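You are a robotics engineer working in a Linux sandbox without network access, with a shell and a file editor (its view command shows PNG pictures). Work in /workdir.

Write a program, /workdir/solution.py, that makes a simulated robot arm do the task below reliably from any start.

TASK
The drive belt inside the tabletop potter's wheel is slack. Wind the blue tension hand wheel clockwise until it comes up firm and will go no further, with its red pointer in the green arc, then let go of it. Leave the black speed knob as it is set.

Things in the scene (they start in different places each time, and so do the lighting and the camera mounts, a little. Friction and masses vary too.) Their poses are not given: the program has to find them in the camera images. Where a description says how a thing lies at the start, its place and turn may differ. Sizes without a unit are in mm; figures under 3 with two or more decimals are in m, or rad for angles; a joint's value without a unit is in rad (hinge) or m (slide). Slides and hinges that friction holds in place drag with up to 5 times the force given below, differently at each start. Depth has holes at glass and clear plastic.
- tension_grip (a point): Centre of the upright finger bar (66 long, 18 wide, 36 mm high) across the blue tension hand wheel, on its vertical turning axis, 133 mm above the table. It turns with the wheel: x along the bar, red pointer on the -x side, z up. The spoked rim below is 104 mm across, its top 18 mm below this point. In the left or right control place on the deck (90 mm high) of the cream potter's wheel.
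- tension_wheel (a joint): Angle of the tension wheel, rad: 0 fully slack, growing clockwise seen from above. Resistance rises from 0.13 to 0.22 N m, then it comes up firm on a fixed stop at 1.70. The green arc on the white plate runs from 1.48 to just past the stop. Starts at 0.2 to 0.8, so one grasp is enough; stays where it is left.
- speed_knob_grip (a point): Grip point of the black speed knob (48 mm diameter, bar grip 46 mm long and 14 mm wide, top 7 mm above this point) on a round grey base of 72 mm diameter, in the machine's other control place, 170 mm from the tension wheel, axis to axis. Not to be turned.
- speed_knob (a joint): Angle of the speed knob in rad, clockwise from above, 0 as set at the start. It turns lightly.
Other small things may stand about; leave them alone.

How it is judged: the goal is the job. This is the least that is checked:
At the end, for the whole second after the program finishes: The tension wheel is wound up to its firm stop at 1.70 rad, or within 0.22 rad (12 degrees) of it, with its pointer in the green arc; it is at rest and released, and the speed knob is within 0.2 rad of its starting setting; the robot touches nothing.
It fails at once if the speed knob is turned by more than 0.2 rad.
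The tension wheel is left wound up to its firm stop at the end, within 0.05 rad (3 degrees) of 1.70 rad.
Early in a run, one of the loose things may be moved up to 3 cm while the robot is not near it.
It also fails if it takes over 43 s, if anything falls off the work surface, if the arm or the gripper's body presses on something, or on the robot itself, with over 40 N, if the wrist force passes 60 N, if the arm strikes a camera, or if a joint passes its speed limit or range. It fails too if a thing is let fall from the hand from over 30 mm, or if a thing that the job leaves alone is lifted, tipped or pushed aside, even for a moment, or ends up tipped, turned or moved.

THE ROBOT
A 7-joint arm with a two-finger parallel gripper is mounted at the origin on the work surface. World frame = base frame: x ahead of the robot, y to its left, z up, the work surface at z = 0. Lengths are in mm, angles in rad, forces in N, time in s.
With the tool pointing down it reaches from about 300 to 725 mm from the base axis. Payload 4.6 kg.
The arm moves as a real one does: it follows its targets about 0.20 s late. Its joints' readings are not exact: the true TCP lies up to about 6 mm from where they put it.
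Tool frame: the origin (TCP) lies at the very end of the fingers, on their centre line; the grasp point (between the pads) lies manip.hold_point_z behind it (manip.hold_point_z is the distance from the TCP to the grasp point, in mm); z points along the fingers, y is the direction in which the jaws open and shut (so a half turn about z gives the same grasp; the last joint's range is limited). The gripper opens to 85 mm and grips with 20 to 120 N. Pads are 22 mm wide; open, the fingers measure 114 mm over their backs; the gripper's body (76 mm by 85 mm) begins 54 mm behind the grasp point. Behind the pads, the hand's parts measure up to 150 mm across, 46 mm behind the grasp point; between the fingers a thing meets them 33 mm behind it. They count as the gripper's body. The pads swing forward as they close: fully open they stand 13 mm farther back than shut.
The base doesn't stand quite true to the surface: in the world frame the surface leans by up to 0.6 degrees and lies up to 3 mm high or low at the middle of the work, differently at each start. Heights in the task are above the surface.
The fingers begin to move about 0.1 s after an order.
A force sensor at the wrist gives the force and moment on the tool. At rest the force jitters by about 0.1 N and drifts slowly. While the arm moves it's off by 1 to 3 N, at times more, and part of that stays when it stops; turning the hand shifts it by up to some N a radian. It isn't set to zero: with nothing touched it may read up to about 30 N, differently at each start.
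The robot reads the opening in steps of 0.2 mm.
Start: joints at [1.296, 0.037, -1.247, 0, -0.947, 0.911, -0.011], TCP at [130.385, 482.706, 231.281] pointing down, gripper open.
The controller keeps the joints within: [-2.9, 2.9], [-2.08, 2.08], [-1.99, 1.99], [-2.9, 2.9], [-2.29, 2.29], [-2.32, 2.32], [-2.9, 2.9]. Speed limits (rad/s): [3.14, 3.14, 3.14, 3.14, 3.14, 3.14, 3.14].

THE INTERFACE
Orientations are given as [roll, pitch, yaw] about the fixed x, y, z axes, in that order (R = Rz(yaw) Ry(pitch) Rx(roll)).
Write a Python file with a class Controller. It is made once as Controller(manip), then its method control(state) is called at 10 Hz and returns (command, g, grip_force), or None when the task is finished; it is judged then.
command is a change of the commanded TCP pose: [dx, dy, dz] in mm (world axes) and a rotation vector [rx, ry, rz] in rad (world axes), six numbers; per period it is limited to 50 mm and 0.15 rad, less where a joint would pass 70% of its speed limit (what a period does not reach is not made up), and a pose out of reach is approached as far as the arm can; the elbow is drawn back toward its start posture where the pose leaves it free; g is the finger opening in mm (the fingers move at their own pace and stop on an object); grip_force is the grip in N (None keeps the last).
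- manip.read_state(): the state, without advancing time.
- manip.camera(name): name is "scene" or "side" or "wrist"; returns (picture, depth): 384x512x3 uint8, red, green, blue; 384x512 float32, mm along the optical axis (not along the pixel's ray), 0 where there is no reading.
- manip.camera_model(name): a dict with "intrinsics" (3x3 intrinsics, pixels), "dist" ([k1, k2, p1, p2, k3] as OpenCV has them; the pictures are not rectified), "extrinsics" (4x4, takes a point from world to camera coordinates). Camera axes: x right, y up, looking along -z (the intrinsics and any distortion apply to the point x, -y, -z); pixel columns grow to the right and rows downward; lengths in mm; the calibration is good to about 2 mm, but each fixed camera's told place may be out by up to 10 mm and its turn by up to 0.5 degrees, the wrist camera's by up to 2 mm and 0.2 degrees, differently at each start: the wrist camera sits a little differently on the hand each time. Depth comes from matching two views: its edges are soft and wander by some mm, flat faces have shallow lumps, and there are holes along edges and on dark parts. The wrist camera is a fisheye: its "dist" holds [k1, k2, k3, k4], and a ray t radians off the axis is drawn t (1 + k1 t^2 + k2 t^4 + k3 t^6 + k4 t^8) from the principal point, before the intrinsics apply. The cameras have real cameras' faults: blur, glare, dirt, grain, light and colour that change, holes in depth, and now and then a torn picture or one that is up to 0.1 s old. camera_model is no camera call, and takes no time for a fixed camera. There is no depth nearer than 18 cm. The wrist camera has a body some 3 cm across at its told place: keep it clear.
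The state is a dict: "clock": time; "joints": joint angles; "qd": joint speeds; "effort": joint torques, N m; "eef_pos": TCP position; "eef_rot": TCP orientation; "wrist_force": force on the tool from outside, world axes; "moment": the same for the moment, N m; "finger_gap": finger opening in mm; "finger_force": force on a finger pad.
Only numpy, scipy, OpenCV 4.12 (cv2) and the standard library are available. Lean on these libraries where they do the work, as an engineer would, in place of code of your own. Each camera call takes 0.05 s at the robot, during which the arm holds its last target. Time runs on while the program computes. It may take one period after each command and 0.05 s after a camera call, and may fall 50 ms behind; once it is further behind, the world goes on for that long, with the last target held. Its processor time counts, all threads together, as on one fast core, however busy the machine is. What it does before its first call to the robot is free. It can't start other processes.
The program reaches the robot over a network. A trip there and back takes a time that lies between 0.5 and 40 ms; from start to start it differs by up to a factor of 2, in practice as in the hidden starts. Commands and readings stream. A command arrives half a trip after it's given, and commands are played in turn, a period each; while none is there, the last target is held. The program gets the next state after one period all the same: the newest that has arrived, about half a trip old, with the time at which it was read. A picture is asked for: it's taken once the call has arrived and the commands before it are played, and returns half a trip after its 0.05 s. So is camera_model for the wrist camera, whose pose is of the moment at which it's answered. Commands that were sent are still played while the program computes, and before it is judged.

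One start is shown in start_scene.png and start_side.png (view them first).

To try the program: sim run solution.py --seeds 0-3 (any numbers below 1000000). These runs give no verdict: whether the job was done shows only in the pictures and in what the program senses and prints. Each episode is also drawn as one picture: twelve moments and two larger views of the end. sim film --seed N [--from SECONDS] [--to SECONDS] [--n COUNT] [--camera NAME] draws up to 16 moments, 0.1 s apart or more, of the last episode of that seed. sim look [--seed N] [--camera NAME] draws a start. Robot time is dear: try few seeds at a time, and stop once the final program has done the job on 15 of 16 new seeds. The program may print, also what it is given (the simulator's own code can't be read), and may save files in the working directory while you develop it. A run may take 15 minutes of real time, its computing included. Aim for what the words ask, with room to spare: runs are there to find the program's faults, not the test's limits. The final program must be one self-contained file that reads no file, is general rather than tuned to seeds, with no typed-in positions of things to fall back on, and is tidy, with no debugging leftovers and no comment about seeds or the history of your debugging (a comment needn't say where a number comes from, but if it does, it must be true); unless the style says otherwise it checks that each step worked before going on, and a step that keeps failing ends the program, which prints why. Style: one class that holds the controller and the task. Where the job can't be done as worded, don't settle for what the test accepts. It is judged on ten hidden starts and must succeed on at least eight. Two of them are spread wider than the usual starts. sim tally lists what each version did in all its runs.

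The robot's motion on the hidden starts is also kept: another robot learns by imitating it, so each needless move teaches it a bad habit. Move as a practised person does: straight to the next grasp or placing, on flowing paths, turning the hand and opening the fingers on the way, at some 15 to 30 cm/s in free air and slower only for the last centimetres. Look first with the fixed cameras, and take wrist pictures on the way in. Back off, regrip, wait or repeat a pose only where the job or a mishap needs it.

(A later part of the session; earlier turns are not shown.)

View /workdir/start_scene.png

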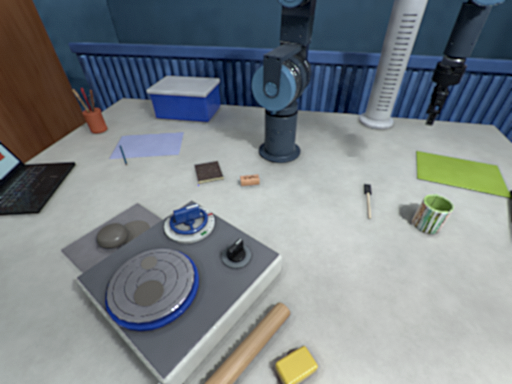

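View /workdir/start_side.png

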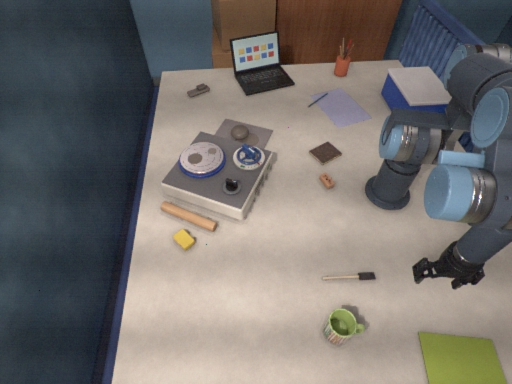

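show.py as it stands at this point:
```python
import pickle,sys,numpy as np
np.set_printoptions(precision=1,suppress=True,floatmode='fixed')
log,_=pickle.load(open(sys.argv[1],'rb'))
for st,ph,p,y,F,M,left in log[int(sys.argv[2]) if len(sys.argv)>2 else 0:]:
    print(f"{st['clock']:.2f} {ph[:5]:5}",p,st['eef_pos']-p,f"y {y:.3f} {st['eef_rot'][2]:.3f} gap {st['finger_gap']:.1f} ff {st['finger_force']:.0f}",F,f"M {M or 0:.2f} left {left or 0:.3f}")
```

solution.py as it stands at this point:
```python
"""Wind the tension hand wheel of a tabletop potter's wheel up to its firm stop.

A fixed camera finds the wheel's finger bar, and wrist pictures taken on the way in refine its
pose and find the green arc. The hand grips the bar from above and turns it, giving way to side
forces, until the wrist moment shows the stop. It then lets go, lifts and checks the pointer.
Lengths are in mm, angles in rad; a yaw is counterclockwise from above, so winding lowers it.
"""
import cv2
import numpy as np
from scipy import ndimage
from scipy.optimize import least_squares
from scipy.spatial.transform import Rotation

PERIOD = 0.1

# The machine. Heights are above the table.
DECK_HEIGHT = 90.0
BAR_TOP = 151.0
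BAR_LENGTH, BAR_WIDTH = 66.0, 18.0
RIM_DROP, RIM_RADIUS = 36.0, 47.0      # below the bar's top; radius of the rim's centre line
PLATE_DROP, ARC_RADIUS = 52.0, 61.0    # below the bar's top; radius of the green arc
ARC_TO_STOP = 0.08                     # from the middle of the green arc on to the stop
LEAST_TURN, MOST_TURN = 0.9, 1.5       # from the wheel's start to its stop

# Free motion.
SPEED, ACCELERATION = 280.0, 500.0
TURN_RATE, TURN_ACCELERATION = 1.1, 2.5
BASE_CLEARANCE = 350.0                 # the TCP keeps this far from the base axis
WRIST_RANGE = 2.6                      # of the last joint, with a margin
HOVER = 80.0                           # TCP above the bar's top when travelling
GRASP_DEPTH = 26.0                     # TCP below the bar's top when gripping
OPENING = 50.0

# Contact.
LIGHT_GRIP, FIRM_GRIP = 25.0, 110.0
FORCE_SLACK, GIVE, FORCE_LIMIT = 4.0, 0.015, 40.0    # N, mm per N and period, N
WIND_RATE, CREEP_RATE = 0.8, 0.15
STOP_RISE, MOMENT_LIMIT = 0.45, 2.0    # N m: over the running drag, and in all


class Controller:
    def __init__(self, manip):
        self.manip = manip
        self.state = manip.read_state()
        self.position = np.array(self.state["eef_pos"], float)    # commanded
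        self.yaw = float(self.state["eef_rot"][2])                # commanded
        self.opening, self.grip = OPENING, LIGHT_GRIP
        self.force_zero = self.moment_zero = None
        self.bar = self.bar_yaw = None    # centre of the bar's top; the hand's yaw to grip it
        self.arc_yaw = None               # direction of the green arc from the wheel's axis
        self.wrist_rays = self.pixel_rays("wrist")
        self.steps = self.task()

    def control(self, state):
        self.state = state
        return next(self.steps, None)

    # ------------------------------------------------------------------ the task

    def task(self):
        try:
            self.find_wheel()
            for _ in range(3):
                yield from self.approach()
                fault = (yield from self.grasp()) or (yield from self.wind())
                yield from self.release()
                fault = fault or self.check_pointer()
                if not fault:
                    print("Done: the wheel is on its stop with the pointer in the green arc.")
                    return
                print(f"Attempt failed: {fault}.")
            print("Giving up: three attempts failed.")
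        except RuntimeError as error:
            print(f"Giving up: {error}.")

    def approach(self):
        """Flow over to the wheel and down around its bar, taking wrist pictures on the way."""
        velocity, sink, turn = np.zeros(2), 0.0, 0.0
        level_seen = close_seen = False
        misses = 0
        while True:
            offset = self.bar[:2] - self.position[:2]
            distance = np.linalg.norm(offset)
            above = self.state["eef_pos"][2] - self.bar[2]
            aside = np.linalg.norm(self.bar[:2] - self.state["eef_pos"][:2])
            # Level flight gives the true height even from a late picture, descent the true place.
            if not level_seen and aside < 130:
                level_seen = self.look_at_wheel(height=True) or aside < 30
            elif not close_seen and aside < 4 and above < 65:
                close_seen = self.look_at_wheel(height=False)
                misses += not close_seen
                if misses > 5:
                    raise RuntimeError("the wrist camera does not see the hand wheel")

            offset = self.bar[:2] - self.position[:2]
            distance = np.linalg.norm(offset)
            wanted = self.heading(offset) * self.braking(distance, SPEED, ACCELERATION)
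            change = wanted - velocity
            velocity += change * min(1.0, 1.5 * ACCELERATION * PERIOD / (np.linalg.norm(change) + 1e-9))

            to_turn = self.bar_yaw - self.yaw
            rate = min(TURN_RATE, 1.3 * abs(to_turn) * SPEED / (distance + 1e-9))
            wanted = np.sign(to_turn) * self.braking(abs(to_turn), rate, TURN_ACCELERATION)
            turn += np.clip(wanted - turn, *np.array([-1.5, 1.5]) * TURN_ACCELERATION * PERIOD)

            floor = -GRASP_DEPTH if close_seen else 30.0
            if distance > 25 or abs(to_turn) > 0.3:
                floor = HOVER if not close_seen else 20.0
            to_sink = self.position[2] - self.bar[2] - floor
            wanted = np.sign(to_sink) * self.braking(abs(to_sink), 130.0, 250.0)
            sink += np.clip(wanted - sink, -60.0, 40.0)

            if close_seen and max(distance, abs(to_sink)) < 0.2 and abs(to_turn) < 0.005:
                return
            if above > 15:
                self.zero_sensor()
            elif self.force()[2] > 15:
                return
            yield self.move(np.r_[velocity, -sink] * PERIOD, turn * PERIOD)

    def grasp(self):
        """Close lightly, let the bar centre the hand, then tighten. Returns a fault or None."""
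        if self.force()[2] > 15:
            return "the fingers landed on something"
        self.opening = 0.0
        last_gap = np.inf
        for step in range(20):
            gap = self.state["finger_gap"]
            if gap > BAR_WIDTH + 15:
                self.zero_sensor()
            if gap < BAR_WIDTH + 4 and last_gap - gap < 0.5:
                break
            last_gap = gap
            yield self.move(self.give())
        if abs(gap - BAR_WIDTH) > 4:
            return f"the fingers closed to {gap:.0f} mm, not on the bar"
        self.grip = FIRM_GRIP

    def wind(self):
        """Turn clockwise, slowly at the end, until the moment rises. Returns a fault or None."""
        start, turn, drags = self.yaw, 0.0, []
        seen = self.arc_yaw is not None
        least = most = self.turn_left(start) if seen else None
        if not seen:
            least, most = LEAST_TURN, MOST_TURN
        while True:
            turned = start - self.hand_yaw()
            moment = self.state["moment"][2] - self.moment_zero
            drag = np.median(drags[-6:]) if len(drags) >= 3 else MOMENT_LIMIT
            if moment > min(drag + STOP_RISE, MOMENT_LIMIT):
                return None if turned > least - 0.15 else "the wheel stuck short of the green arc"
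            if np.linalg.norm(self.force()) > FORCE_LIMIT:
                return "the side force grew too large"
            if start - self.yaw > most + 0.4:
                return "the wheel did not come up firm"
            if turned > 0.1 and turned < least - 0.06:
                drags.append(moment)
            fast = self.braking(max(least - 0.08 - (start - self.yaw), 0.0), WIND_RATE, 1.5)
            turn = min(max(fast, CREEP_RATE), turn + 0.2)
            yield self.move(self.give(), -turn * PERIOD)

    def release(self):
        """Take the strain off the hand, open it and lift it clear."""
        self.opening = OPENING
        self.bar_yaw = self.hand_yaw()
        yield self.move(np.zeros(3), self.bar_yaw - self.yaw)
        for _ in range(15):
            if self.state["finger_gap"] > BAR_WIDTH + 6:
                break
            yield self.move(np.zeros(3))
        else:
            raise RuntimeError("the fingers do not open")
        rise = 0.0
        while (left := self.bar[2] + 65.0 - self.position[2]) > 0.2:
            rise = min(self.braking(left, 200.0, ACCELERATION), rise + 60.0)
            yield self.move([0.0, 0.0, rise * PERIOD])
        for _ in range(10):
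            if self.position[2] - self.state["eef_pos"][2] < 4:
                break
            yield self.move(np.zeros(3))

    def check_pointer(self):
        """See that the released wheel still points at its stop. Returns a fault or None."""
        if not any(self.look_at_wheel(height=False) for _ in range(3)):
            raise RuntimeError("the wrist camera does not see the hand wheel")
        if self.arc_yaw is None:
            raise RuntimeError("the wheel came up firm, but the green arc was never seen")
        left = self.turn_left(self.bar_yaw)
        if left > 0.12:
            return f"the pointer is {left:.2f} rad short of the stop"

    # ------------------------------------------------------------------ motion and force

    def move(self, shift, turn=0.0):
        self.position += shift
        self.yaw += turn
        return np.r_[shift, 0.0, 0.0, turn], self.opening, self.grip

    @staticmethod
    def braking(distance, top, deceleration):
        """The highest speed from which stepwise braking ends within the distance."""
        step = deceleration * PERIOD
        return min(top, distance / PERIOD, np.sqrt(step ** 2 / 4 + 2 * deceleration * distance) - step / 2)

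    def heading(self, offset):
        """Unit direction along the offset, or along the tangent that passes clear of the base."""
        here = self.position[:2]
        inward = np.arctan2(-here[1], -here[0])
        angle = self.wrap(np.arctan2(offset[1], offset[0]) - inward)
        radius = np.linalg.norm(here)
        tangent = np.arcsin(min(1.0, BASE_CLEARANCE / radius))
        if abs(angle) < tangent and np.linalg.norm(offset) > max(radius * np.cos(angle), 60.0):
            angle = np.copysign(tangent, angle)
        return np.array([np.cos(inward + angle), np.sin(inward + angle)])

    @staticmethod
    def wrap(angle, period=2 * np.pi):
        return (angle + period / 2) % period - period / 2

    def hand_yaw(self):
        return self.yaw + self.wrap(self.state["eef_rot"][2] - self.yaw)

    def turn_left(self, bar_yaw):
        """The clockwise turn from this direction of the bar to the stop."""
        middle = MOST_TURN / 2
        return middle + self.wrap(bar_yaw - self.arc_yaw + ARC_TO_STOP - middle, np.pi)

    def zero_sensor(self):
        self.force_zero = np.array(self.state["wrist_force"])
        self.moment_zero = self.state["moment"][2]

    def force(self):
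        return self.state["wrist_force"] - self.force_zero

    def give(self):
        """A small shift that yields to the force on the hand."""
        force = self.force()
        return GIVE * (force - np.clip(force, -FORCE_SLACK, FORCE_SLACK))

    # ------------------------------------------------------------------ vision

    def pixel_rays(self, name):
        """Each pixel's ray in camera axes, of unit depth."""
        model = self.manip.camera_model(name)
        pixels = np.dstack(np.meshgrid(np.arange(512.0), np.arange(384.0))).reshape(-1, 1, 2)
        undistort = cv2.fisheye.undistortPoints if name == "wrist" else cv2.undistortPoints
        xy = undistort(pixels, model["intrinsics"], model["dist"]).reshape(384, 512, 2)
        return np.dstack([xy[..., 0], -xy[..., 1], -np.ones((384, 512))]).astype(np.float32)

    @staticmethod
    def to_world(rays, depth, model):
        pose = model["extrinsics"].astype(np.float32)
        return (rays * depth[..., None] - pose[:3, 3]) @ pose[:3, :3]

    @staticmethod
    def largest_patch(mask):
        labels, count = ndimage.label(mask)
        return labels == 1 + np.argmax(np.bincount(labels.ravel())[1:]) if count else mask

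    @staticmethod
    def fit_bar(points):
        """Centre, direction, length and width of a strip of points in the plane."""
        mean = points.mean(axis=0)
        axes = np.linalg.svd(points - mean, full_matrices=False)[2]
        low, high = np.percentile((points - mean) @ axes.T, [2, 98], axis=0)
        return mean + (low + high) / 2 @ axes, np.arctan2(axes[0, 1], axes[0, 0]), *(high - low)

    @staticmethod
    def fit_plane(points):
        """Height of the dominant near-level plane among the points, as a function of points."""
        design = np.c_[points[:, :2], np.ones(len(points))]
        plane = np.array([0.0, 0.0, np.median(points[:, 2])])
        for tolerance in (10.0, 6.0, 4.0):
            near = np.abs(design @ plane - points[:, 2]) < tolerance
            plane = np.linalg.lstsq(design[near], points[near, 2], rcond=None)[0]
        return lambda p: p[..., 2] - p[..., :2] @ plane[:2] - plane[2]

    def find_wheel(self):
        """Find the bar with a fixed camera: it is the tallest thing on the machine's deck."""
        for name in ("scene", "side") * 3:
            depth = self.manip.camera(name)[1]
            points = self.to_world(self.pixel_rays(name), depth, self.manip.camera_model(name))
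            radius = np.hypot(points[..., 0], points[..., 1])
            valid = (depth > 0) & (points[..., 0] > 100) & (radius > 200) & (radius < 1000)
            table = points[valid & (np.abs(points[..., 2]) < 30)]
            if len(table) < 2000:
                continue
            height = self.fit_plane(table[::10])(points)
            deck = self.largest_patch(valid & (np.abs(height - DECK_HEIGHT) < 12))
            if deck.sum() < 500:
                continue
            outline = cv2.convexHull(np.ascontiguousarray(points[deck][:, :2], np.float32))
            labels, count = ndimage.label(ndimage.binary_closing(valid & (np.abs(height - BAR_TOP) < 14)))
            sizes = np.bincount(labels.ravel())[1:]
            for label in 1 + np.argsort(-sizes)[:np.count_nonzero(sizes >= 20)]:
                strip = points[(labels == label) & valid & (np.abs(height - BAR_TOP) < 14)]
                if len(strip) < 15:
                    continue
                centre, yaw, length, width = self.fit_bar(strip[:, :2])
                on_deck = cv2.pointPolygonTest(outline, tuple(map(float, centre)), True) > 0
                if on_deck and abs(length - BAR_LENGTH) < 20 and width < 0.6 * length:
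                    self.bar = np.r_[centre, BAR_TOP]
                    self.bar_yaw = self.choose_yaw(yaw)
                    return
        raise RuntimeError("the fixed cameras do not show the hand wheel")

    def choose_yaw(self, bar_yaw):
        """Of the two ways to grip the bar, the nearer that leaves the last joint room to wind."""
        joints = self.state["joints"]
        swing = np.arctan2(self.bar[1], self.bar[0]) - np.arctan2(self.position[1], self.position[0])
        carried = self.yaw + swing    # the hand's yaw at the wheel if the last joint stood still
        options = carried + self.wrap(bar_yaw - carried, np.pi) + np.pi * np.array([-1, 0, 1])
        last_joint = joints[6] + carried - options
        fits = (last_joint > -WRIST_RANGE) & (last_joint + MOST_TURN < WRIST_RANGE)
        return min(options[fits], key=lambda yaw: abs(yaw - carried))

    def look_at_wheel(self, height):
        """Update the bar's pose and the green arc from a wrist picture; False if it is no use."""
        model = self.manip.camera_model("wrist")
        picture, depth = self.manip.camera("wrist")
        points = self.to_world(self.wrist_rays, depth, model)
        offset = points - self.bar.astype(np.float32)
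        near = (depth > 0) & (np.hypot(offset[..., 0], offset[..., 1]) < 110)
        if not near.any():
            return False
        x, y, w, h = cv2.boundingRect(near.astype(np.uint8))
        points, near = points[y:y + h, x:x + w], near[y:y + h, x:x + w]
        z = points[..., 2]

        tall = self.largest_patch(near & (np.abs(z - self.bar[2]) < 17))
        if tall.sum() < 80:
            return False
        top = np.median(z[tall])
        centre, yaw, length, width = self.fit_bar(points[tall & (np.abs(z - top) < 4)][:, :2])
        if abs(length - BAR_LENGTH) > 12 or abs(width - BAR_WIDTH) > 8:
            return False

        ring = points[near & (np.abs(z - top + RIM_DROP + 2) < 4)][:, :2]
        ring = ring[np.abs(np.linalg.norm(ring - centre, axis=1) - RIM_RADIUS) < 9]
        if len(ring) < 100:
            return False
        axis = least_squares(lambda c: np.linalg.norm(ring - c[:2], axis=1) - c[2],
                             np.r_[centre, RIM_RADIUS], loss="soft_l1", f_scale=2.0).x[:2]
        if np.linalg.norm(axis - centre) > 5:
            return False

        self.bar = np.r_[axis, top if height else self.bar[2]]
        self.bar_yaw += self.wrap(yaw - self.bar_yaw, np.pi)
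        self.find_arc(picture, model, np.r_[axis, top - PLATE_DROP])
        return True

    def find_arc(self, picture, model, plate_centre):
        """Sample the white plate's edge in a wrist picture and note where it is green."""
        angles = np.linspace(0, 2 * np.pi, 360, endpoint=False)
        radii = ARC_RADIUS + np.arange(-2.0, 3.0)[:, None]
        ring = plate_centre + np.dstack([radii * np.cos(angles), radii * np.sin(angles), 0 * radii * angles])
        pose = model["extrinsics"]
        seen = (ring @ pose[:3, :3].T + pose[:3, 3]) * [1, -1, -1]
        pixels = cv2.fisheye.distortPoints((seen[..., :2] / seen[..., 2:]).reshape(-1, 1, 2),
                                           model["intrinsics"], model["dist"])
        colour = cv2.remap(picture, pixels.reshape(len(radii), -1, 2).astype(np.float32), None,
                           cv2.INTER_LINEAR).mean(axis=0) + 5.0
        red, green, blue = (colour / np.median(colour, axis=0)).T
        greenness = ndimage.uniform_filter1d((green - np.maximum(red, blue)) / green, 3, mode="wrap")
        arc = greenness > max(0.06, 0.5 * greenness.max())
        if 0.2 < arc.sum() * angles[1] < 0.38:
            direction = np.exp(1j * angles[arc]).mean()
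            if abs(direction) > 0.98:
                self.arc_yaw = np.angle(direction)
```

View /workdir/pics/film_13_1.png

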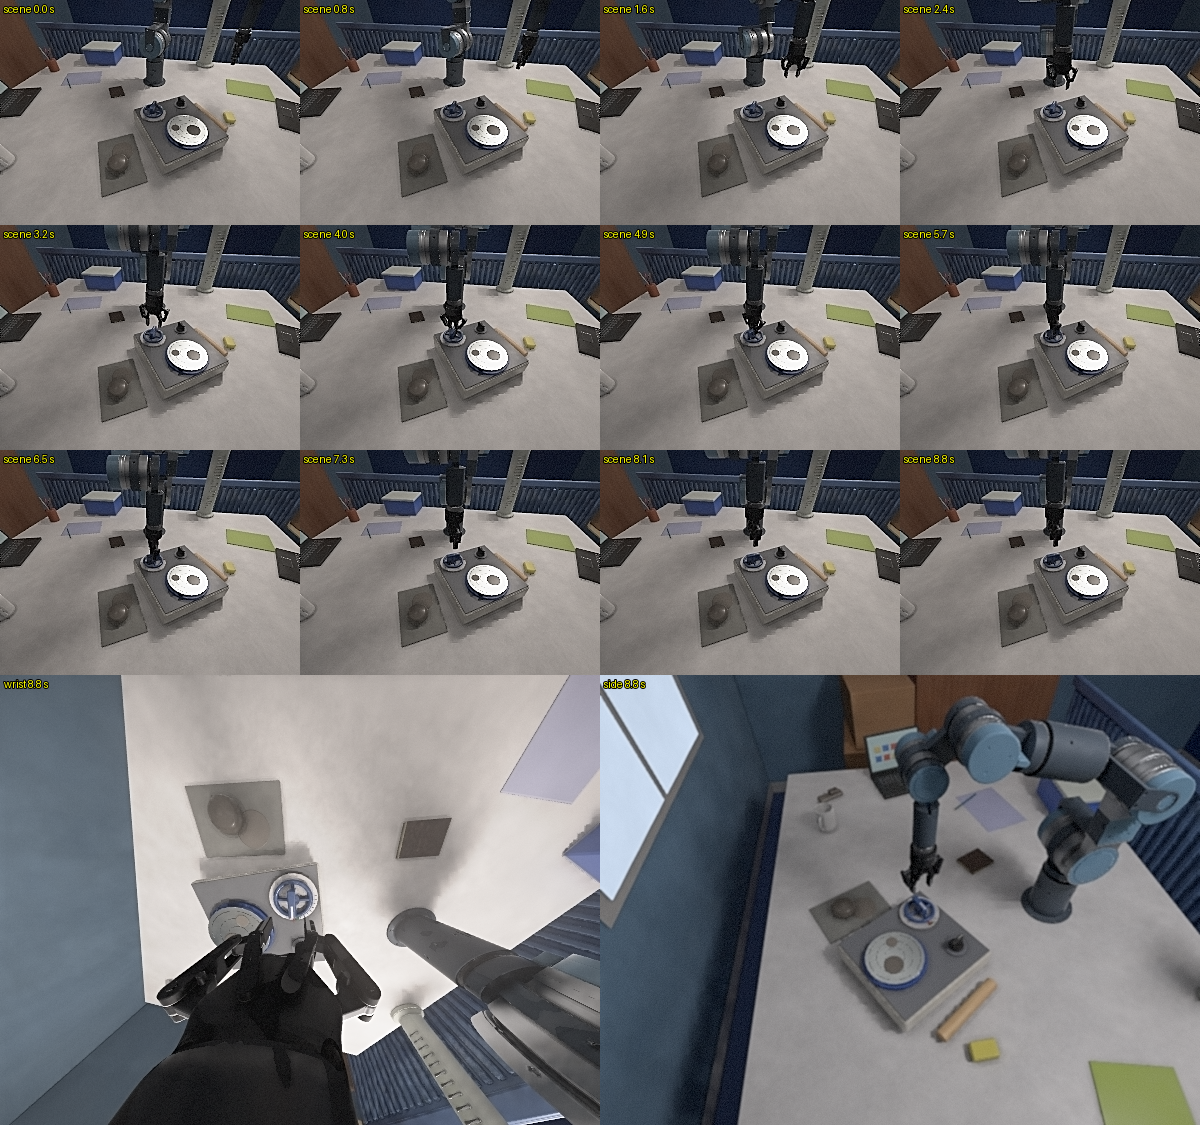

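```bash
cd /workdir; python3 - <<'E'
s=open('solution.py').read()
a=s.index("    def approach(self):"); b=s.index("    def release(self):")
s=s[:a]+'''    def approach(self):
        """Flow over to the wheel and down around its bar, taking wrist pictures on the way."""
        velocity, sink, turn = np.zeros(2), 0.0, 0.0
        height_known = place_known = False
        misses = 0
        while True:
            above = self.state["eef_pos"][2] - self.bar[2]
            aside = np.linalg.norm(self.bar[:2] - self.state["eef_pos"][:2])
            # Even a late picture gives the true height in level flight, the true place in descent.
            if not height_known and aside < 130:
                height_known = self.look_at_wheel(new_height=True)
                misses += not height_known and aside < 10
            elif not place_known and aside < 3 and above < 70:
                place_known = self.look_at_wheel(new_height=False)
                misses += not place_known
            if misses > 8:
                raise RuntimeError("the wrist camera does not see the hand wheel")

            offset = self.bar[:2] - self.position[:2]
            distance = np.linalg.norm(offset)
            change = self.heading(offset) * self.braking(distance, SPEED, ACCELERATION) - velocity
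            velocity += change / max(1.0, np.linalg.norm(change) / (1.5 * ACCELERATION * PERIOD))

            to_turn = self.bar_yaw - self.yaw
            pace = min(TURN_RATE, 1.5 * SPEED * abs(to_turn) / max(distance, 1e-6))
            change = np.sign(to_turn) * self.braking(abs(to_turn), pace, TURN_ACCELERATION) - turn
            turn += np.clip(change, -1.5 * TURN_ACCELERATION * PERIOD, 1.5 * TURN_ACCELERATION * PERIOD)

            to_sink = 0.0
            if place_known:
                to_sink = self.position[2] - self.bar[2] + GRASP_DEPTH
            elif height_known and distance < 20 and abs(to_turn) < 0.2:
                to_sink = max(self.position[2] - self.bar[2] - LOOK_HEIGHT, 0.0)
            sink = min(self.braking(max(to_sink, 0.0), SINK_SPEED, 300.0), sink + 35.0)

            if above > 15:
                self.zero_sensor()
            elif self.force()[2] > TOUCH_FORCE:
                return "the fingers landed on something"
            if place_known and above < 3 - GRASP_DEPTH:
                return None
            if self.state["clock"] > TIME_LIMIT:
                raise RuntimeError("the arm does not get to the hand wheel")
            yield self.move(np.r_[velocity, -sink] * PERIOD, turn * PERIOD)

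    def grasp(self):
        """Close lightly, let the bar centre the hand, then tighten."""
        self.zero_sensor()
        self.opening, self.grip = 0.0, LIGHT_GRIP
        for _ in range(25):
            yield self.move(self.give())
            gap = self.state["finger_gap"]
            if gap < BAR_WIDTH + 1.5 and np.linalg.norm(self.force()) < TOUCH_FORCE:
                break
        if abs(gap - BAR_WIDTH) > 4:
            return f"the fingers closed to {gap:.0f} mm, not on the bar"
        self.grip = FIRM_GRIP
        return None

    def wind(self):
        """Turn clockwise, slowly at the end, until the moment jumps above the running drag."""
        start, rate, drags = self.yaw, 0.0, []
        least, most = LEAST_TURN, MOST_TURN
        if self.arc_yaw is not None:
            least = most = self.turn_left(start)
        while True:
            turned, ordered = start - self.hand_yaw(), start - self.yaw
            moment = self.state["moment"][2] - self.moment_zero
            drag = np.median(drags[-5:]) if len(drags) >= 3 else MOST_DRAG
            if moment > drag + STOP_RISE:
                return None if turned > least - 0.15 else "the wheel stuck short of the green arc"
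            if self.state["finger_gap"] < BAR_WIDTH - 6:
                return "the bar slipped from the fingers"
            if np.linalg.norm(self.force()) > FORCE_LIMIT:
                return "the force on the hand grew too large"
            if ordered > most + 0.25:
                return "the wheel did not come up firm"
            if turned > 0.03:
                drags.append(moment)
            brisk = self.braking(max(least - CREEP_TURN - ordered, 0.0), WIND_RATE, 1.5)
            rate = min(max(brisk, CREEP_RATE), rate + 0.2)
            yield self.move(self.give(), -rate * PERIOD)

'''+s[b:]
s=s.replace('''                yield from self.approach()
                fault = (yield from self.grasp()) or (yield from self.wind())
''','''                fault = ((yield from self.approach()) or (yield from self.grasp())
                         or (yield from self.wind()))
''')
s=s.replace('''    def task(self):
''','''    def task(self):
        """The whole job. Each step returns None, or a fault that is worth another attempt."""
''')
s=s.replace('''stop. Returns a fault or None."""
        if not any(self.look_at_wheel(height=False) for _ in range(3)):''','''stop."""
        if not any(self.look_at_wheel(new_height=False) for _ in range(5)):''')
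s=s.replace('''        if left > 0.12:
            return f"the pointer is {left:.2f} rad short of the stop"
''','''        return f"the pointer is {left:.2f} rad short of the stop" if left > 0.1 else None
''')
s=s.replace("def look_at_wheel(self, height):","def look_at_wheel(self, new_height):")
s=s.replace("top if height else","top if new_height else")
s=s.replace('''        top = np.median(z[tall])
''','''        top = np.median(z[tall])
        if not new_height and abs(top - self.bar[2]) > 5:    # a stale picture
            return False
''')
s=s.replace('''        self.find_arc(picture, model, np.r_[axis, top - PLATE_DROP])
''','''        if self.arc_yaw is None or self.turn_left(self.bar_yaw) > 0.4:    # nearer, the pointer hides it
            self.find_arc(picture, model, np.r_[axis, top - PLATE_DROP])
''')
s=s.replace("ndimage.uniform_filter1d((green - np.maximum(red, blue)) / green, 3, mode=\"wrap\")","(1 - np.maximum(red, blue) / green) * (green > 0.25)\n        greenness = ndimage.uniform_filter1d(greenness, 3, mode=\"wrap\")")
s=s.replace('''HOVER = 80.0                           # TCP above the bar's top when travelling
''','''LOOK_HEIGHT, LIFT_HEIGHT = 38.0, 65.0  # TCP above the bar's top; lower, the wrist depth fails
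''')
s=s.replace("self.bar[2] + 65.0","self.bar[2] + LIFT_HEIGHT")
s=s.replace("SPEED, ACCELERATION = 280.0, 500.0","SPEED, SINK_SPEED, ACCELERATION = 280.0, 140.0, 500.0")
s=s.replace("PERIOD = 0.1\n","PERIOD = 0.1\nTIME_LIMIT = 38.0\n")
a=s.index("FORCE_SLACK, GIVE"); b=s.index("\n\nclass")
s=s[:a]+'''FORCE_SLACK, TOUCH_FORCE, FORCE_LIMIT = 4.0, 15.0, 45.0
GIVE = np.array([0.022, 0.022, 0.012])  # mm per N and period
WIND_RATE, CREEP_RATE = 0.9, 0.09
CREEP_TURN = 0.05                      # the slow part of the turn, before the expected stop
MOST_DRAG, STOP_RISE = 1.2, 0.35       # N m
'''+s[b:]
open('solution.py','w').write(s)
E
sed -i 's/def look_at_wheel(s,height)/def look_at_wheel(s,new_height)/; s/super().look_at_wheel(height)/super().look_at_wheel(new_height)/' mkdev.sh
sh mkdev.sh; sim run dev.py --seeds 5-8
```

```text
seed 5: ran (9.52 s)
  peaks (forces smoothed over 0.04 s; joint_speed as a share of its limit): {'wrist_N': 21.65, 'joint_speed': 0.29}
  printed:
    look 1.57 True [375.2 272.  231.1] [449.5 206.7 147.5] -0.366 1.469
    look 2.36 True [448.9 207.7 210.1] [452.4 200.8 147.5] -0.366 1.45
    look 8.14 True [449.5 200.3 209.1] [447.4 199.5 147.5] -1.856 -0.039
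    Done: the wheel is on its stop with the pointer in the green arc.
    wind: maxF 21.6 drag -0.4 end M -0.33 maxM 0.78 left -0.038 q7 [0.77 2.26]
seed 6: ran (10.23 s)
  peaks (forces smoothed over 0.04 s; joint_speed as a share of its limit): {'wrist_N': 22.6, 'joint_speed': 0.29}
  printed:
    look 2.2 True [409.8  82.2 231.1] [455.5  -1.6 151.5] -0.244 None
    look 2.91 True [4.551e+02 3.000e-01 2.113e+02] [460.3 -10.4 151.5] -0.284 1.192
    look 8.82 True [460.6 -10.  212.8] [458.7 -11.3 151.5] -1.505 -0.029
    Done: the wheel is on its stop with the pointer in the green arc.
    wind: maxF 15.8 drag 0.41 end M 0.77 maxM 1.76 left -0.039 q7 [0.25 1.48]
seed 7: ran (9.36 s)
  peaks (forces smoothed over 0.04 s; joint_speed as a share of its limit): {'wrist_N': 22.43, 'joint_speed': 0.34}
  printed:
    look 2.09 False [382.6 100.3 231. ] [444.   4. 151.] 2.007 None
    look 2.31 True [408.8  59.4 230.9] [445.8   5.5 149.1] 2.049 1.239
    look 3.02 True [445.1   7.2 211.9] [447.1   2.6 149.1] 2.051 1.233
    look 7.92 True [449.3   3.2 212.7] [449.7   2.  149.1] 0.848 0.029
    Done: the wheel is on its stop with the pointer in the green arc.
    wind: maxF 22.8 drag 0.12 end M 0.21 maxM 1.34 left 0.031 q7 [-2.06 -0.86]
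seed 8: ran (9.65 s)
  peaks (forces smoothed over 0.04 s; joint_speed as a share of its limit): {'wrist_N': 21.94, 'joint_speed': 0.29}
  printed:
    look 1.58 True [362.2 257.5 231.4] [442.6 175.7 147.4] -0.543 1.239
    look 2.37 True [441.5 177.2 210.4] [445.1 169.9 147.4] -0.581 1.183
    look 8.26 True [445.2 170.  208.9] [444.  169.  147.4] -1.802 -0.038
    Done: the wheel is on its stop with the pointer in the green arc.
    wind: maxF 13.8 drag 0.26 end M 0.51 maxM 1.48 left -0.039 q7 [0.93 2.16]
seed 5 drawn, picture: /workdir/pics/film_17_5.png
seed 6 drawn, picture: /workdir/pics/film_17_6.png
seed 7 drawn, picture: /workdir/pics/film_17_7.png
seed 8 drawn, picture: /workdir/pics/film_17_8.png
4 run
```

```bash
cd /workdir; ls -t data/run*; python3 show.py data/run_447_199.pkl 12;  python3 show.py data/run_449_[12].pkl 18
```

View /workdir/pics/film_17_7.png

```text
data/run_458_-11.pkl
data/run_447_199.pkl
data/run_443_169.pkl
data/run_449_1.pkl
data/run_488_50.pkl
1.27 appro [376.3 270.1 231.1] [-64.3  56.6   0.2] y -0.015 0.320 gap 50.0 ff 0 [0.0 0.0 0.0] M 0.00 left 0.000
1.38 appro [397.5 251.8 231.1] [-64.5  56.6  -0.1] y -0.125 0.210 gap 50.0 ff 0 [0.0 0.0 0.0] M 0.00 left 0.000
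1.48 appro [417.1 234.9 231.1] [-62.9  55.3  -0.0] y -0.213 0.100 gap 50.0 ff 0 [0.0 0.0 0.0] M 0.00 left 0.000
1.57 appro [431.0 222.8 231.1] [-55.8  49.2   0.0] y -0.289 -0.009 gap 50.0 ff 0 [0.0 0.0 0.0] M 0.00 left 1.825
1.76 appro [441.1 214.1 231.1] [-34.2  30.1  -0.1] y -0.340 -0.165 gap 50.0 ff 0 [0.0 0.0 0.0] M 0.00 left 1.669
1.86 appro [447.4 208.6 227.6] [-29.4  25.3   3.5] y -0.365 -0.223 gap 50.0 ff 0 [0.0 0.0 0.0] M 0.00 left 1.611
1.96 appro [449.5 206.7 220.6] [-20.2  17.6  10.5] y -0.366 -0.281 gap 50.0 ff 0 [0.0 0.0 0.0] M 0.00 left 1.553
2.06 appro [449.5 206.7 210.1] [-10.8   9.7  19.7] y -0.366 -0.325 gap 50.0 ff 0 [0.0 0.0 0.0] M 0.00 left 1.510
2.16 appro [449.5 206.7 199.3] [-5.1  4.4 26.9] y -0.366 -0.349 gap 50.0 ff 0 [0.0 0.0 0.0] M 0.00 left 1.485
2.26 appro [449.5 206.7 191.6] [-1.6  2.0 28.0] y -0.366 -0.359 gap 50.0 ff 0 [0.0 0.0 0.0] M 0.00 left 1.475
2.36 appro [452.2 201.3 180.3] [-3.2  6.4 29.8] y -0.366 -0.363 gap 50.0 ff 0 [0.0 0.0 0.0] M 0.00 left 1.454
2.54 appro [452.4 200.8 166.3] [-3.1  6.2 29.5] y -0.366 -0.365 gap 50.0 ff 0 [0.0 0.0 0.0] M 0.00 left 1.451
2.64 appro [452.4 200.8 152.3] [-1.8  4.4 36.8] y -0.366 -0.366 gap 50.0 ff 0 [0.0 0.0 0.0] M 0.00 left 1.451
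2.74 appro [452.4 200.8 140.1] [-0.6  2.2 38.7] y -0.366 -0.367 gap 50.0 ff 0 [0.0 0.0 0.0] M 0.00 left 1.450
2.84 appro [452.4 200.8 131.0] [-0.1  1.0 35.2] y -0.366 -0.367 gap 50.0 ff 0 [0.0 0.0 0.0] M 0.00 left 1.450
2.94 appro [452.4 200.8 124.8] [ 0.0  0.5 28.6] y -0.366 -0.367 gap 50.0 ff 0 [ 0.5  0.3 -0.3] M 0.00 left 1.450
3.04 appro [452.4 200.8 121.6] [ 0.1  0.3 20.5] y -0.366 -0.367 gap 50.0 ff 0 [ 0.2  0.5 -0.5] M 0.01 left 1.450
3.14 appro [452.4 200.8 121.5] [ 0.0  0.3 11.7] y -0.366 -0.367 gap 50.0 ff 0 [-0.3 -0.2  0.1] M -0.00 left 1.450
3.24 appro [452.4 200.8 121.5] [0.0 0.2 5.6] y -0.366 -0.366 gap 50.0 ff 0 [0.1 0.6 0.3] M -0.00 left 1.450
3.34 grasp [452.4 200.8 121.5] [0.0 0.2 2.4] y -0.366 -0.366 gap 50.0 ff 0 [0.0 0.0 0.0] M 0.00 left 1.450
3.44 grasp [452.4 200.8 121.5] [0.1 0.2 1.2] y -0.366 -0.366 gap 50.0 ff 0 [ 0.0 -0.0  0.1] M 0.01 left 1.450
3.54 grasp [452.4 200.8 121.5] [0.1 0.2 0.7] y -0.366 -0.366 gap 39.3 ff 0 [ 0.6  0.1 -0.1] M -0.01 left 1.450
3.64 grasp [452.4 200.8 121.5] [0.1 0.2 0.4] y -0.366 -0.366 gap 24.3 ff 0 [ 0.2  0.1 -0.1] M 0.01 left 1.450
3.74 wind  [452.4 200.8 121.6] [0.5 0.6 0.4] y -0.386 -0.366 gap 17.4 ff 33 [-6.9  3.8 11.9] M -0.08 left 1.450
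3.84 wind  [452.3 200.8 121.7] [0.5 0.6 0.4] y -0.426 -0.366 gap 16.3 ff 112 [-6.9  3.5 19.6] M -0.07 left 1.450
3.94 wind  [452.2 200.8 121.9] [0.6 0.6 0.2] y -0.486 -0.373 gap 16.3 ff 111 [-7.0  2.8 20.3] M 0.17 left 1.443
4.04 wind  [452.2 200.8 122.1] [0.6 0.6 0.1] y -0.566 -0.396 gap 16.3 ff 111 [-5.6 -0.3 18.3] M 0.15 left 1.421
4.14 wind  [452.1 200.8 122.2] [ 0.6  0.5 -0.0] y -0.656 -0.436 gap 16.3 ff 111 [-5.9 -1.5 13.5] M 0.11 left 1.380
4.24 wind  [452.1 200.8 122.3] [ 0.5  0.3 -0.1] y -0.746 -0.495 gap 16.3 ff 110 [-4.4 -2.9 11.0] M 0.07 left 1.321
4.34 wind  [452.1 200.8 122.4] [ 0.4  0.1 -0.2] y -0.836 -0.570 gap 16.3 ff 110 [-5.2 -4.7 10.5] M 0.04 left 1.246
4.44 wind  [452.1 200.7 122.5] [ 0.3 -0.1 -0.2] y -0.926 -0.654 gap 16.3 ff 110 [-6.2 -5.6  9.4] M -0.01 left 1.163
4.54 wind  [452.0 200.6 122.5] [ 0.1 -0.2 -0.3] y -1.016 -0.742 gap 16.3 ff 110 [-7.7 -7.5  8.8] M -0.07 left 1.075
4.64 wind  [451.9 200.6 122.6] [ 0.0 -0.4 -0.3] y -1.106 -0.831 gap 16.3 ff 110 [-7.2 -7.7  8.6] M -0.12 left 0.986
4.74 wind  [451.8 200.5 122.6] [-0.1 -0.5 -0.4] y -1.196 -0.920 gap 16.3 ff 110 [-8.4 -8.1 10.0] M -0.19 left 0.896
4.84 wind  [451.7 200.4 122.7] [-0.3 -0.5 -0.5] y -1.286 -1.010 gap 16.3 ff 110 [-10.3  -8.9   9.3] M -0.22 left 0.806
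4.94 wind  [451.5 200.3 122.8] [-0.4 -0.6 -0.5] y -1.376 -1.100 gap 16.3 ff 110 [-10.9  -8.9   9.3] M -0.28 left 0.716
5.04 wind  [451.4 200.2 122.8] [-0.5 -0.6 -0.6] y -1.466 -1.190 gap 16.3 ff 110 [-10.7  -8.3   8.8] M -0.33 left 0.627
5.14 wind  [451.2 200.1 122.9] [-0.6 -0.6 -0.7] y -1.554 -1.280 gap 16.3 ff 110 [-11.7  -7.9   9.6] M -0.36 left 0.537
5.24 wind  [451.0 200.0 123.0] [-0.7 -0.7 -0.7] y -1.627 -1.370 gap 16.3 ff 110 [-14.1  -6.1   9.1] M -0.40 left 0.447
5.34 wind  [450.7 200.0 123.0] [-0.7 -0.8 -0.7] y -1.684 -1.459 gap 16.3 ff 110 [-15.5  -1.8   7.7] M -0.43 left 0.358
5.44 wind  [450.5 200.0 123.0] [-0.8 -0.8 -0.8] y -1.727 -1.541 gap 16.3 ff 109 [-15.7  -2.0   6.8] M -0.45 left 0.276
5.54 wind  [450.2 200.0 123.1] [-0.8 -0.8 -0.8] y -1.755 -1.612 gap 16.3 ff 109 [-14.6  -0.9   5.9] M -0.48 left 0.205
5.64 wind  [450.0 200.0 123.1] [-0.8 -0.8 -0.8] y -1.767 -1.670 gap 16.3 ff 109 [-14.1   0.4   4.2] M -0.49 left 0.147
5.74 wind  [449.9 200.0 123.1] [-0.8 -0.8 -0.8] y -1.776 -1.713 gap 16.3 ff 109 [-11.5   1.7   2.3] M -0.51 left 0.104
5.84 wind  [449.7 200.0 123.1] [-0.8 -0.8 -0.8] y -1.785 -1.741 gap 16.3 ff 108 [-10.7   1.1   1.6] M -0.52 left 0.075
5.94 wind  [449.6 200.0 123.1] [-0.7 -0.8 -0.8] y -1.794 -1.759 gap 16.3 ff 108 [-9.8  1.1  0.5] M -0.52 left 0.057
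6.04 wind  [449.5 200.0 123.1] [-0.6 -0.7 -0.8] y -1.803 -1.772 gap 16.3 ff 108 [-8.2  0.4 -0.1] M -0.53 left 0.045
6.14 wind  [449.4 200.0 123.1] [-0.6 -0.7 -0.8] y -1.812 -1.782 gap 16.3 ff 108 [-7.8  0.8 -0.6] M -0.54 left 0.034
6.24 wind  [449.3 200.0 123.1] [-0.6 -0.7 -0.8] y -1.821 -1.792 gap 16.3 ff 108 [-7.4  0.3 -1.0] M -0.54 left 0.025
6.34 wind  [449.3 200.0 123.1] [-0.6 -0.7 -0.8] y -1.830 -1.801 gap 16.3 ff 108 [-6.8  0.2 -1.2] M -0.54 left 0.016
6.44 wind  [449.2 200.0 123.1] [-0.5 -0.7 -0.8] y -1.839 -1.810 gap 16.3 ff 108 [-6.2  0.4 -1.6] M -0.53 left 0.006
6.54 wind  [449.2 200.0 123.1] [-0.5 -0.7 -0.7] y -1.848 -1.819 gap 16.3 ff 108 [-5.8  0.4 -1.8] M -0.55 left -0.003
6.64 wind  [449.1 200.0 123.1] [-0.5 -0.7 -0.8] y -1.857 -1.828 gap 16.3 ff 108 [-5.9  0.4 -1.7] M -0.54 left -0.012
6.74 wind  [449.1 200.0 123.1] [-0.5 -0.7 -0.8] y -1.866 -1.837 gap 16.3 ff 108 [-6.1  0.1 -1.7] M -0.55 left -0.021
6.84 wind  [449.1 200.0 123.1] [-0.5 -0.7 -0.8] y -1.875 -1.846 gap 16.3 ff 108 [-5.6  0.1 -2.2] M -0.55 left -0.030
6.94 wind  [449.0 200.0 123.1] [-0.5 -0.7 -0.8] y -1.884 -1.855 gap 16.3 ff 108 [-5.5  0.3 -2.3] M -0.33 left -0.038
7.04 relea [449.0 200.0 123.1] [-0.5 -0.7 -0.7] y -1.862 -1.862 gap 16.3 ff 109 [-4.8 -0.6 -2.3] M 0.22 left -0.046
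7.14 relea [449.0 200.0 123.1] [-0.5 -0.6 -0.7] y -1.862 -1.871 gap 16.3 ff 109 [-4.0 -4.0 -6.4] M 0.78 left -0.054
7.24 relea [449.0 200.0 129.1] [ 0.1 -0.3 -6.6] y -1.862 -1.875 gap 27.1 ff 0 [-0.2 -0.6  0.1] M -0.81 left -0.058
7.34 relea [449.0 200.0 141.1] [  0.2  -0.1 -18.1] y -1.862 -1.868 gap 42.1 ff 0 [-0.7 -0.7 -0.1] M -0.81 left -0.052
7.44 relea [449.0 200.0 159.1] [  0.9   0.3 -33.6] y -1.862 -1.865 gap 50.0 ff 0 [-0.2 -1.0 -0.1] M -0.81 left -0.049
7.54 relea [449.0 200.0 179.1] [  0.6   0.2 -46.7] y -1.862 -1.864 gap 50.0 ff 0 [-0.8 -1.1 -0.2] M -0.80 left -0.047
7.64 relea [449.0 200.0 195.0] [  0.5   0.2 -50.5] y -1.862 -1.863 gap 50.0 ff 0 [-0.0 -0.9 -0.7] M -0.81 left -0.047
7.74 relea [449.0 200.0 206.0] [  0.7   0.4 -45.0] y -1.862 -1.863 gap 50.0 ff 0 [-0.2 -0.4 -0.6] M -0.81 left -0.046
7.84 relea [449.0 200.0 211.9] [  0.9   0.4 -33.8] y -1.862 -1.863 gap 50.0 ff 0 [-0.6 -1.3  0.0] M -0.82 left -0.046
7.94 relea [449.0 200.0 212.5] [  0.9   0.5 -19.8] y -1.862 -1.863 gap 50.0 ff 0 [ 0.7 -0.7 -0.1] M -0.80 left -0.046
8.04 relea [449.0 200.0 212.5] [ 0.7  0.4 -9.3] y -1.862 -1.863 gap 50.0 ff 0 [0.3 0.0 0.4] M -0.80 left -0.046
8.14       [449.0 200.0 212.5] [ 0.5  0.3 -3.4] y -1.862 -1.863 gap 50.0 ff 0 [ 0.2 -0.9 -0.0] M -0.80 left -0.046
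1.89 appro [400.6  70.2 231.0] [-48.6  76.7  -0.1] y 1.978 1.908 gap 50.0 ff 0 [0.0 0.0 0.0] M 0.00 left 0.000
1.99 appro [414.7  48.7 231.0] [-47.4  74.9  -0.0] y 1.994 1.932 gap 50.0 ff 0 [0.0 0.0 0.0] M 0.00 left 0.000
2.09 appro [426.1  31.3 231.0] [-43.5  69.0   0.0] y 2.004 1.954 gap 50.0 ff 0 [0.0 0.0 0.0] M 0.00 left 0.000
2.31 appro [435.6  18.9 231.0] [-26.8  40.6  -0.1] y 2.041 1.985 gap 50.0 ff 0 [0.0 0.0 0.0] M 0.00 left 1.175
2.52 appro [442.1  10.4 227.5] [-20.0  27.9   3.4] y 2.049 2.000 gap 50.0 ff 0 [0.0 0.0 0.0] M 0.00 left 1.190
2.62 appro [445.6   5.8 220.5] [-18.5  24.8  10.6] y 2.049 2.014 gap 50.0 ff 0 [0.0 0.0 0.0] M 0.00 left 1.204
2.72 appro [445.8   5.5 210.0] [-11.8  16.3  20.1] y 2.049 2.032 gap 50.0 ff 0 [0.0 0.0 0.0] M 0.00 left 1.222
2.82 appro [445.8   5.5 199.7] [-6.5  8.6 27.0] y 2.049 2.042 gap 50.0 ff 0 [0.0 0.0 0.0] M 0.00 left 1.232
2.92 appro [445.8   5.5 192.4] [-2.3  3.8 28.5] y 2.049 2.046 gap 50.0 ff 0 [0.0 0.0 0.0] M 0.00 left 1.236
3.02 appro [447.1   2.6 181.6] [-2.1  4.6 30.3] y 2.051 2.048 gap 50.0 ff 0 [0.0 0.0 0.0] M 0.00 left 1.229
3.23 appro [447.1   2.6 167.6] [-1.6  3.4 28.8] y 2.051 2.049 gap 50.0 ff 0 [0.0 0.0 0.0] M 0.00 left 1.230
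3.33 appro [447.1   2.6 153.6] [-0.8  2.5 37.5] y 2.051 2.050 gap 50.0 ff 0 [0.0 0.0 0.0] M 0.00 left 1.231
3.42 appro [447.1   2.6 141.5] [-0.0  1.2 40.3] y 2.051 2.051 gap 50.0 ff 0 [0.0 0.0 0.0] M 0.00 left 1.232
3.52 appro [447.1   2.6 132.4] [ 0.1  0.6 37.1] y 2.051 2.051 gap 50.0 ff 0 [0.0 0.0 0.0] M 0.00 left 1.232
3.62 appro [447.1   2.6 126.3] [ 0.1  0.4 30.4] y 2.051 2.051 gap 50.0 ff 0 [-0.6  0.3 -1.3] M -0.00 left 1.233
3.73 appro [447.1   2.6 123.2] [ 0.1  0.3 22.0] y 2.051 2.051 gap 50.0 ff 0 [-0.5 -0.1 -0.6] M -0.00 left 1.233
3.83 appro [447.1   2.6 123.1] [ 0.1  0.3 12.8] y 2.051 2.052 gap 50.0 ff 0 [-0.2 -0.0 -0.9] M -0.01 left 1.233
3.92 appro [447.1   2.6 123.1] [0.0 0.2 6.3] y 2.051 2.051 gap 50.0 ff 0 [-0.9 -1.0 -0.7] M -0.00 left 1.233
4.03 grasp [447.1   2.6 123.1] [0.1 0.2 2.8] y 2.051 2.051 gap 50.0 ff 0 [0.0 0.0 0.0] M 0.00 left 1.233
4.12 grasp [447.1   2.6 123.1] [0.1 0.2 1.3] y 2.051 2.051 gap 50.0 ff 0 [-0.5 -0.5  0.4] M -0.01 left 1.233
4.22 grasp [447.1   2.6 123.1] [0.1 0.2 0.7] y 2.051 2.051 gap 41.7 ff 0 [-0.2 -0.3  0.2] M -0.01 left 1.233
4.33 grasp [447.1   2.6 123.1] [0.1 0.2 0.5] y 2.051 2.052 gap 26.7 ff 0 [-0.2 -0.1  0.4] M -0.00 left 1.233
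4.42 wind  [447.1   2.6 123.2] [0.4 0.2 0.4] y 2.031 2.052 gap 17.4 ff 31 [-5.0  5.9 10.8] M 0.09 left 1.233
4.53 wind  [447.1   2.7 123.4] [0.5 0.2 0.4] y 1.991 2.052 gap 16.1 ff 112 [-5.5  6.1 21.0] M 0.08 left 1.233
4.62 wind  [447.0   2.7 123.6] [0.5 0.1 0.2] y 1.931 2.047 gap 16.1 ff 112 [-5.5  6.6 21.1] M 0.16 left 1.228
4.72 wind  [447.0   2.8 123.8] [ 0.5  0.0 -0.0] y 1.851 2.027 gap 16.1 ff 111 [-4.5  7.5 20.1] M 0.17 left 1.208
4.83 wind  [447.0   2.9 123.9] [ 0.6  0.0 -0.1] y 1.761 1.990 gap 16.1 ff 110 [-3.4  7.8 14.9] M 0.17 left 1.171
4.92 wind  [447.0   3.0 124.0] [ 0.7 -0.0 -0.2] y 1.671 1.933 gap 16.1 ff 110 [-1.2  7.7 11.3] M 0.17 left 1.114
5.03 wind  [447.0   3.1 124.1] [ 0.9 -0.1 -0.2] y 1.581 1.861 gap 16.1 ff 109 [1.4 8.6 7.5] M 0.17 left 1.042
5.12 wind  [447.0   3.2 124.1] [ 1.1 -0.1 -0.2] y 1.491 1.778 gap 16.1 ff 108 [3.8 8.1 2.8] M 0.16 left 0.959
5.22 wind  [447.1   3.2 124.1] [ 1.2 -0.1 -0.1] y 1.401 1.691 gap 16.1 ff 108 [ 6.3  6.7 -1.9] M 0.16 left 0.872
5.33 wind  [447.2   3.2 124.0] [ 1.3 -0.1 -0.1] y 1.311 1.602 gap 16.1 ff 107 [ 8.0  5.1 -7.1] M 0.16 left 0.783
5.42 wind  [447.3   3.2 124.0] [ 1.4 -0.1  0.0] y 1.221 1.512 gap 16.1 ff 107 [ 10.8   3.9 -10.4] M 0.14 left 0.693
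5.53 wind  [447.5   3.2 123.9] [ 1.4 -0.1  0.1] y 1.131 1.422 gap 16.1 ff 107 [ 12.6   2.9 -12.1] M 0.14 left 0.603
5.62 wind  [447.7   3.2 123.7] [ 1.4 -0.1  0.3] y 1.050 1.332 gap 16.1 ff 108 [ 14.2  -0.2 -14.7] M 0.12 left 0.513
5.72 wind  [447.9   3.2 123.7] [ 1.4 -0.2  0.3] y 0.983 1.242 gap 16.1 ff 108 [13.1 -0.8 -8.5] M 0.10 left 0.424
5.83 wind  [448.1   3.2 123.7] [ 1.5 -0.2  0.3] y 0.932 1.155 gap 16.1 ff 110 [11.4 -2.3 -0.1] M 0.08 left 0.336
5.92 wind  [448.3   3.2 123.7] [ 1.5 -0.3  0.3] y 0.895 1.075 gap 16.1 ff 110 [11.0 -3.0  1.4] M 0.06 left 0.257
6.03 wind  [448.4   3.2 123.7] [ 1.5 -0.4  0.3] y 0.874 1.008 gap 16.1 ff 110 [11.0 -3.4  2.6] M 0.05 left 0.189
6.12 wind  [448.6   3.2 123.7] [ 1.5 -0.5  0.2] y 0.865 0.953 gap 16.1 ff 110 [10.4 -4.3  2.6] M 0.04 left 0.135
6.22 wind  [448.7   3.2 123.7] [ 1.5 -0.5  0.2] y 0.856 0.914 gap 16.1 ff 110 [ 9.7 -4.6  3.5] M 0.04 left 0.095
6.33 wind  [448.8   3.2 123.7] [ 1.4 -0.5  0.2] y 0.847 0.888 gap 16.1 ff 110 [ 9.3 -5.1  4.2] M 0.03 left 0.069
6.42 wind  [448.9   3.2 123.7] [ 1.3 -0.5  0.2] y 0.838 0.872 gap 16.1 ff 110 [ 8.6 -5.1  4.7] M 0.03 left 0.053
6.53 wind  [449.0   3.1 123.7] [ 1.3 -0.5  0.2] y 0.829 0.860 gap 16.1 ff 110 [ 8.0 -5.3  5.0] M 0.02 left 0.041
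6.62 wind  [449.1   3.1 123.7] [ 1.2 -0.5  0.2] y 0.820 0.850 gap 16.1 ff 111 [ 7.3 -5.8  6.0] M 0.21 left 0.031
6.72 relea [449.1   3.1 123.7] [ 1.2 -0.5  0.2] y 0.843 0.843 gap 16.1 ff 111 [ 6.8 -5.6  5.9] M 0.81 left 0.024
6.83 relea [449.1   3.1 123.7] [ 1.3 -0.5  0.2] y 0.843 0.835 gap 16.1 ff 112 [ 6.2 -6.0  6.0] M 1.34 left 0.016
6.92 relea [449.1   3.1 129.7] [ 0.8 -0.5 -6.0] y 0.843 0.831 gap 24.4 ff 0 [ 0.1 -1.0  0.5] M -0.23 left 0.012
7.03 relea [449.1   3.1 141.7] [  0.5  -0.4 -18.1] y 0.843 0.837 gap 39.4 ff 0 [ 0.3 -0.7  0.8] M -0.23 left 0.018
7.12 relea [449.1   3.1 159.7] [  0.1  -0.4 -34.7] y 0.843 0.840 gap 49.9 ff 0 [ 0.1 -0.7 -0.1] M -0.23 left 0.021
7.22 relea [449.1   3.1 179.7] [ -0.2  -0.4 -48.8] y 0.843 0.841 gap 50.0 ff 0 [ 0.0 -0.9  0.3] M -0.23 left 0.022
7.33 relea [449.1   3.1 195.9] [  0.1  -0.1 -53.5] y 0.843 0.842 gap 50.0 ff 0 [ 0.5 -0.0 -0.3] M -0.23 left 0.023
7.42 relea [449.1   3.1 207.2] [  0.4  -0.0 -48.6] y 0.843 0.842 gap 50.0 ff 0 [ 0.1 -1.2 -0.1] M -0.22 left 0.023
7.53 relea [449.1   3.1 213.4] [  0.6   0.0 -37.5] y 0.843 0.842 gap 50.0 ff 0 [ 0.2 -1.0  0.7] M -0.23 left 0.024
7.62 relea [449.1   3.1 214.1] [  0.7   0.0 -22.9] y 0.843 0.842 gap 50.0 ff 0 [0.9 0.1 0.3] M -0.24 left 0.024
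7.72 relea [449.1   3.1 214.1] [  0.6   0.0 -11.3] y 0.843 0.842 gap 50.0 ff 0 [ 0.7 -0.8 -0.0] M -0.23 left 0.024
7.83 relea [449.1   3.1 214.1] [ 0.5  0.0 -4.3] y 0.843 0.842 gap 50.0 ff 0 [ 0.5 -0.5  0.2] M -0.22 left 0.024
7.92       [449.1   3.1 214.1] [ 0.2  0.1 -1.4] y 0.843 0.843 gap 50.0 ff 0 [ 0.0 -0.7  0.3] M -0.23 left 0.024
```

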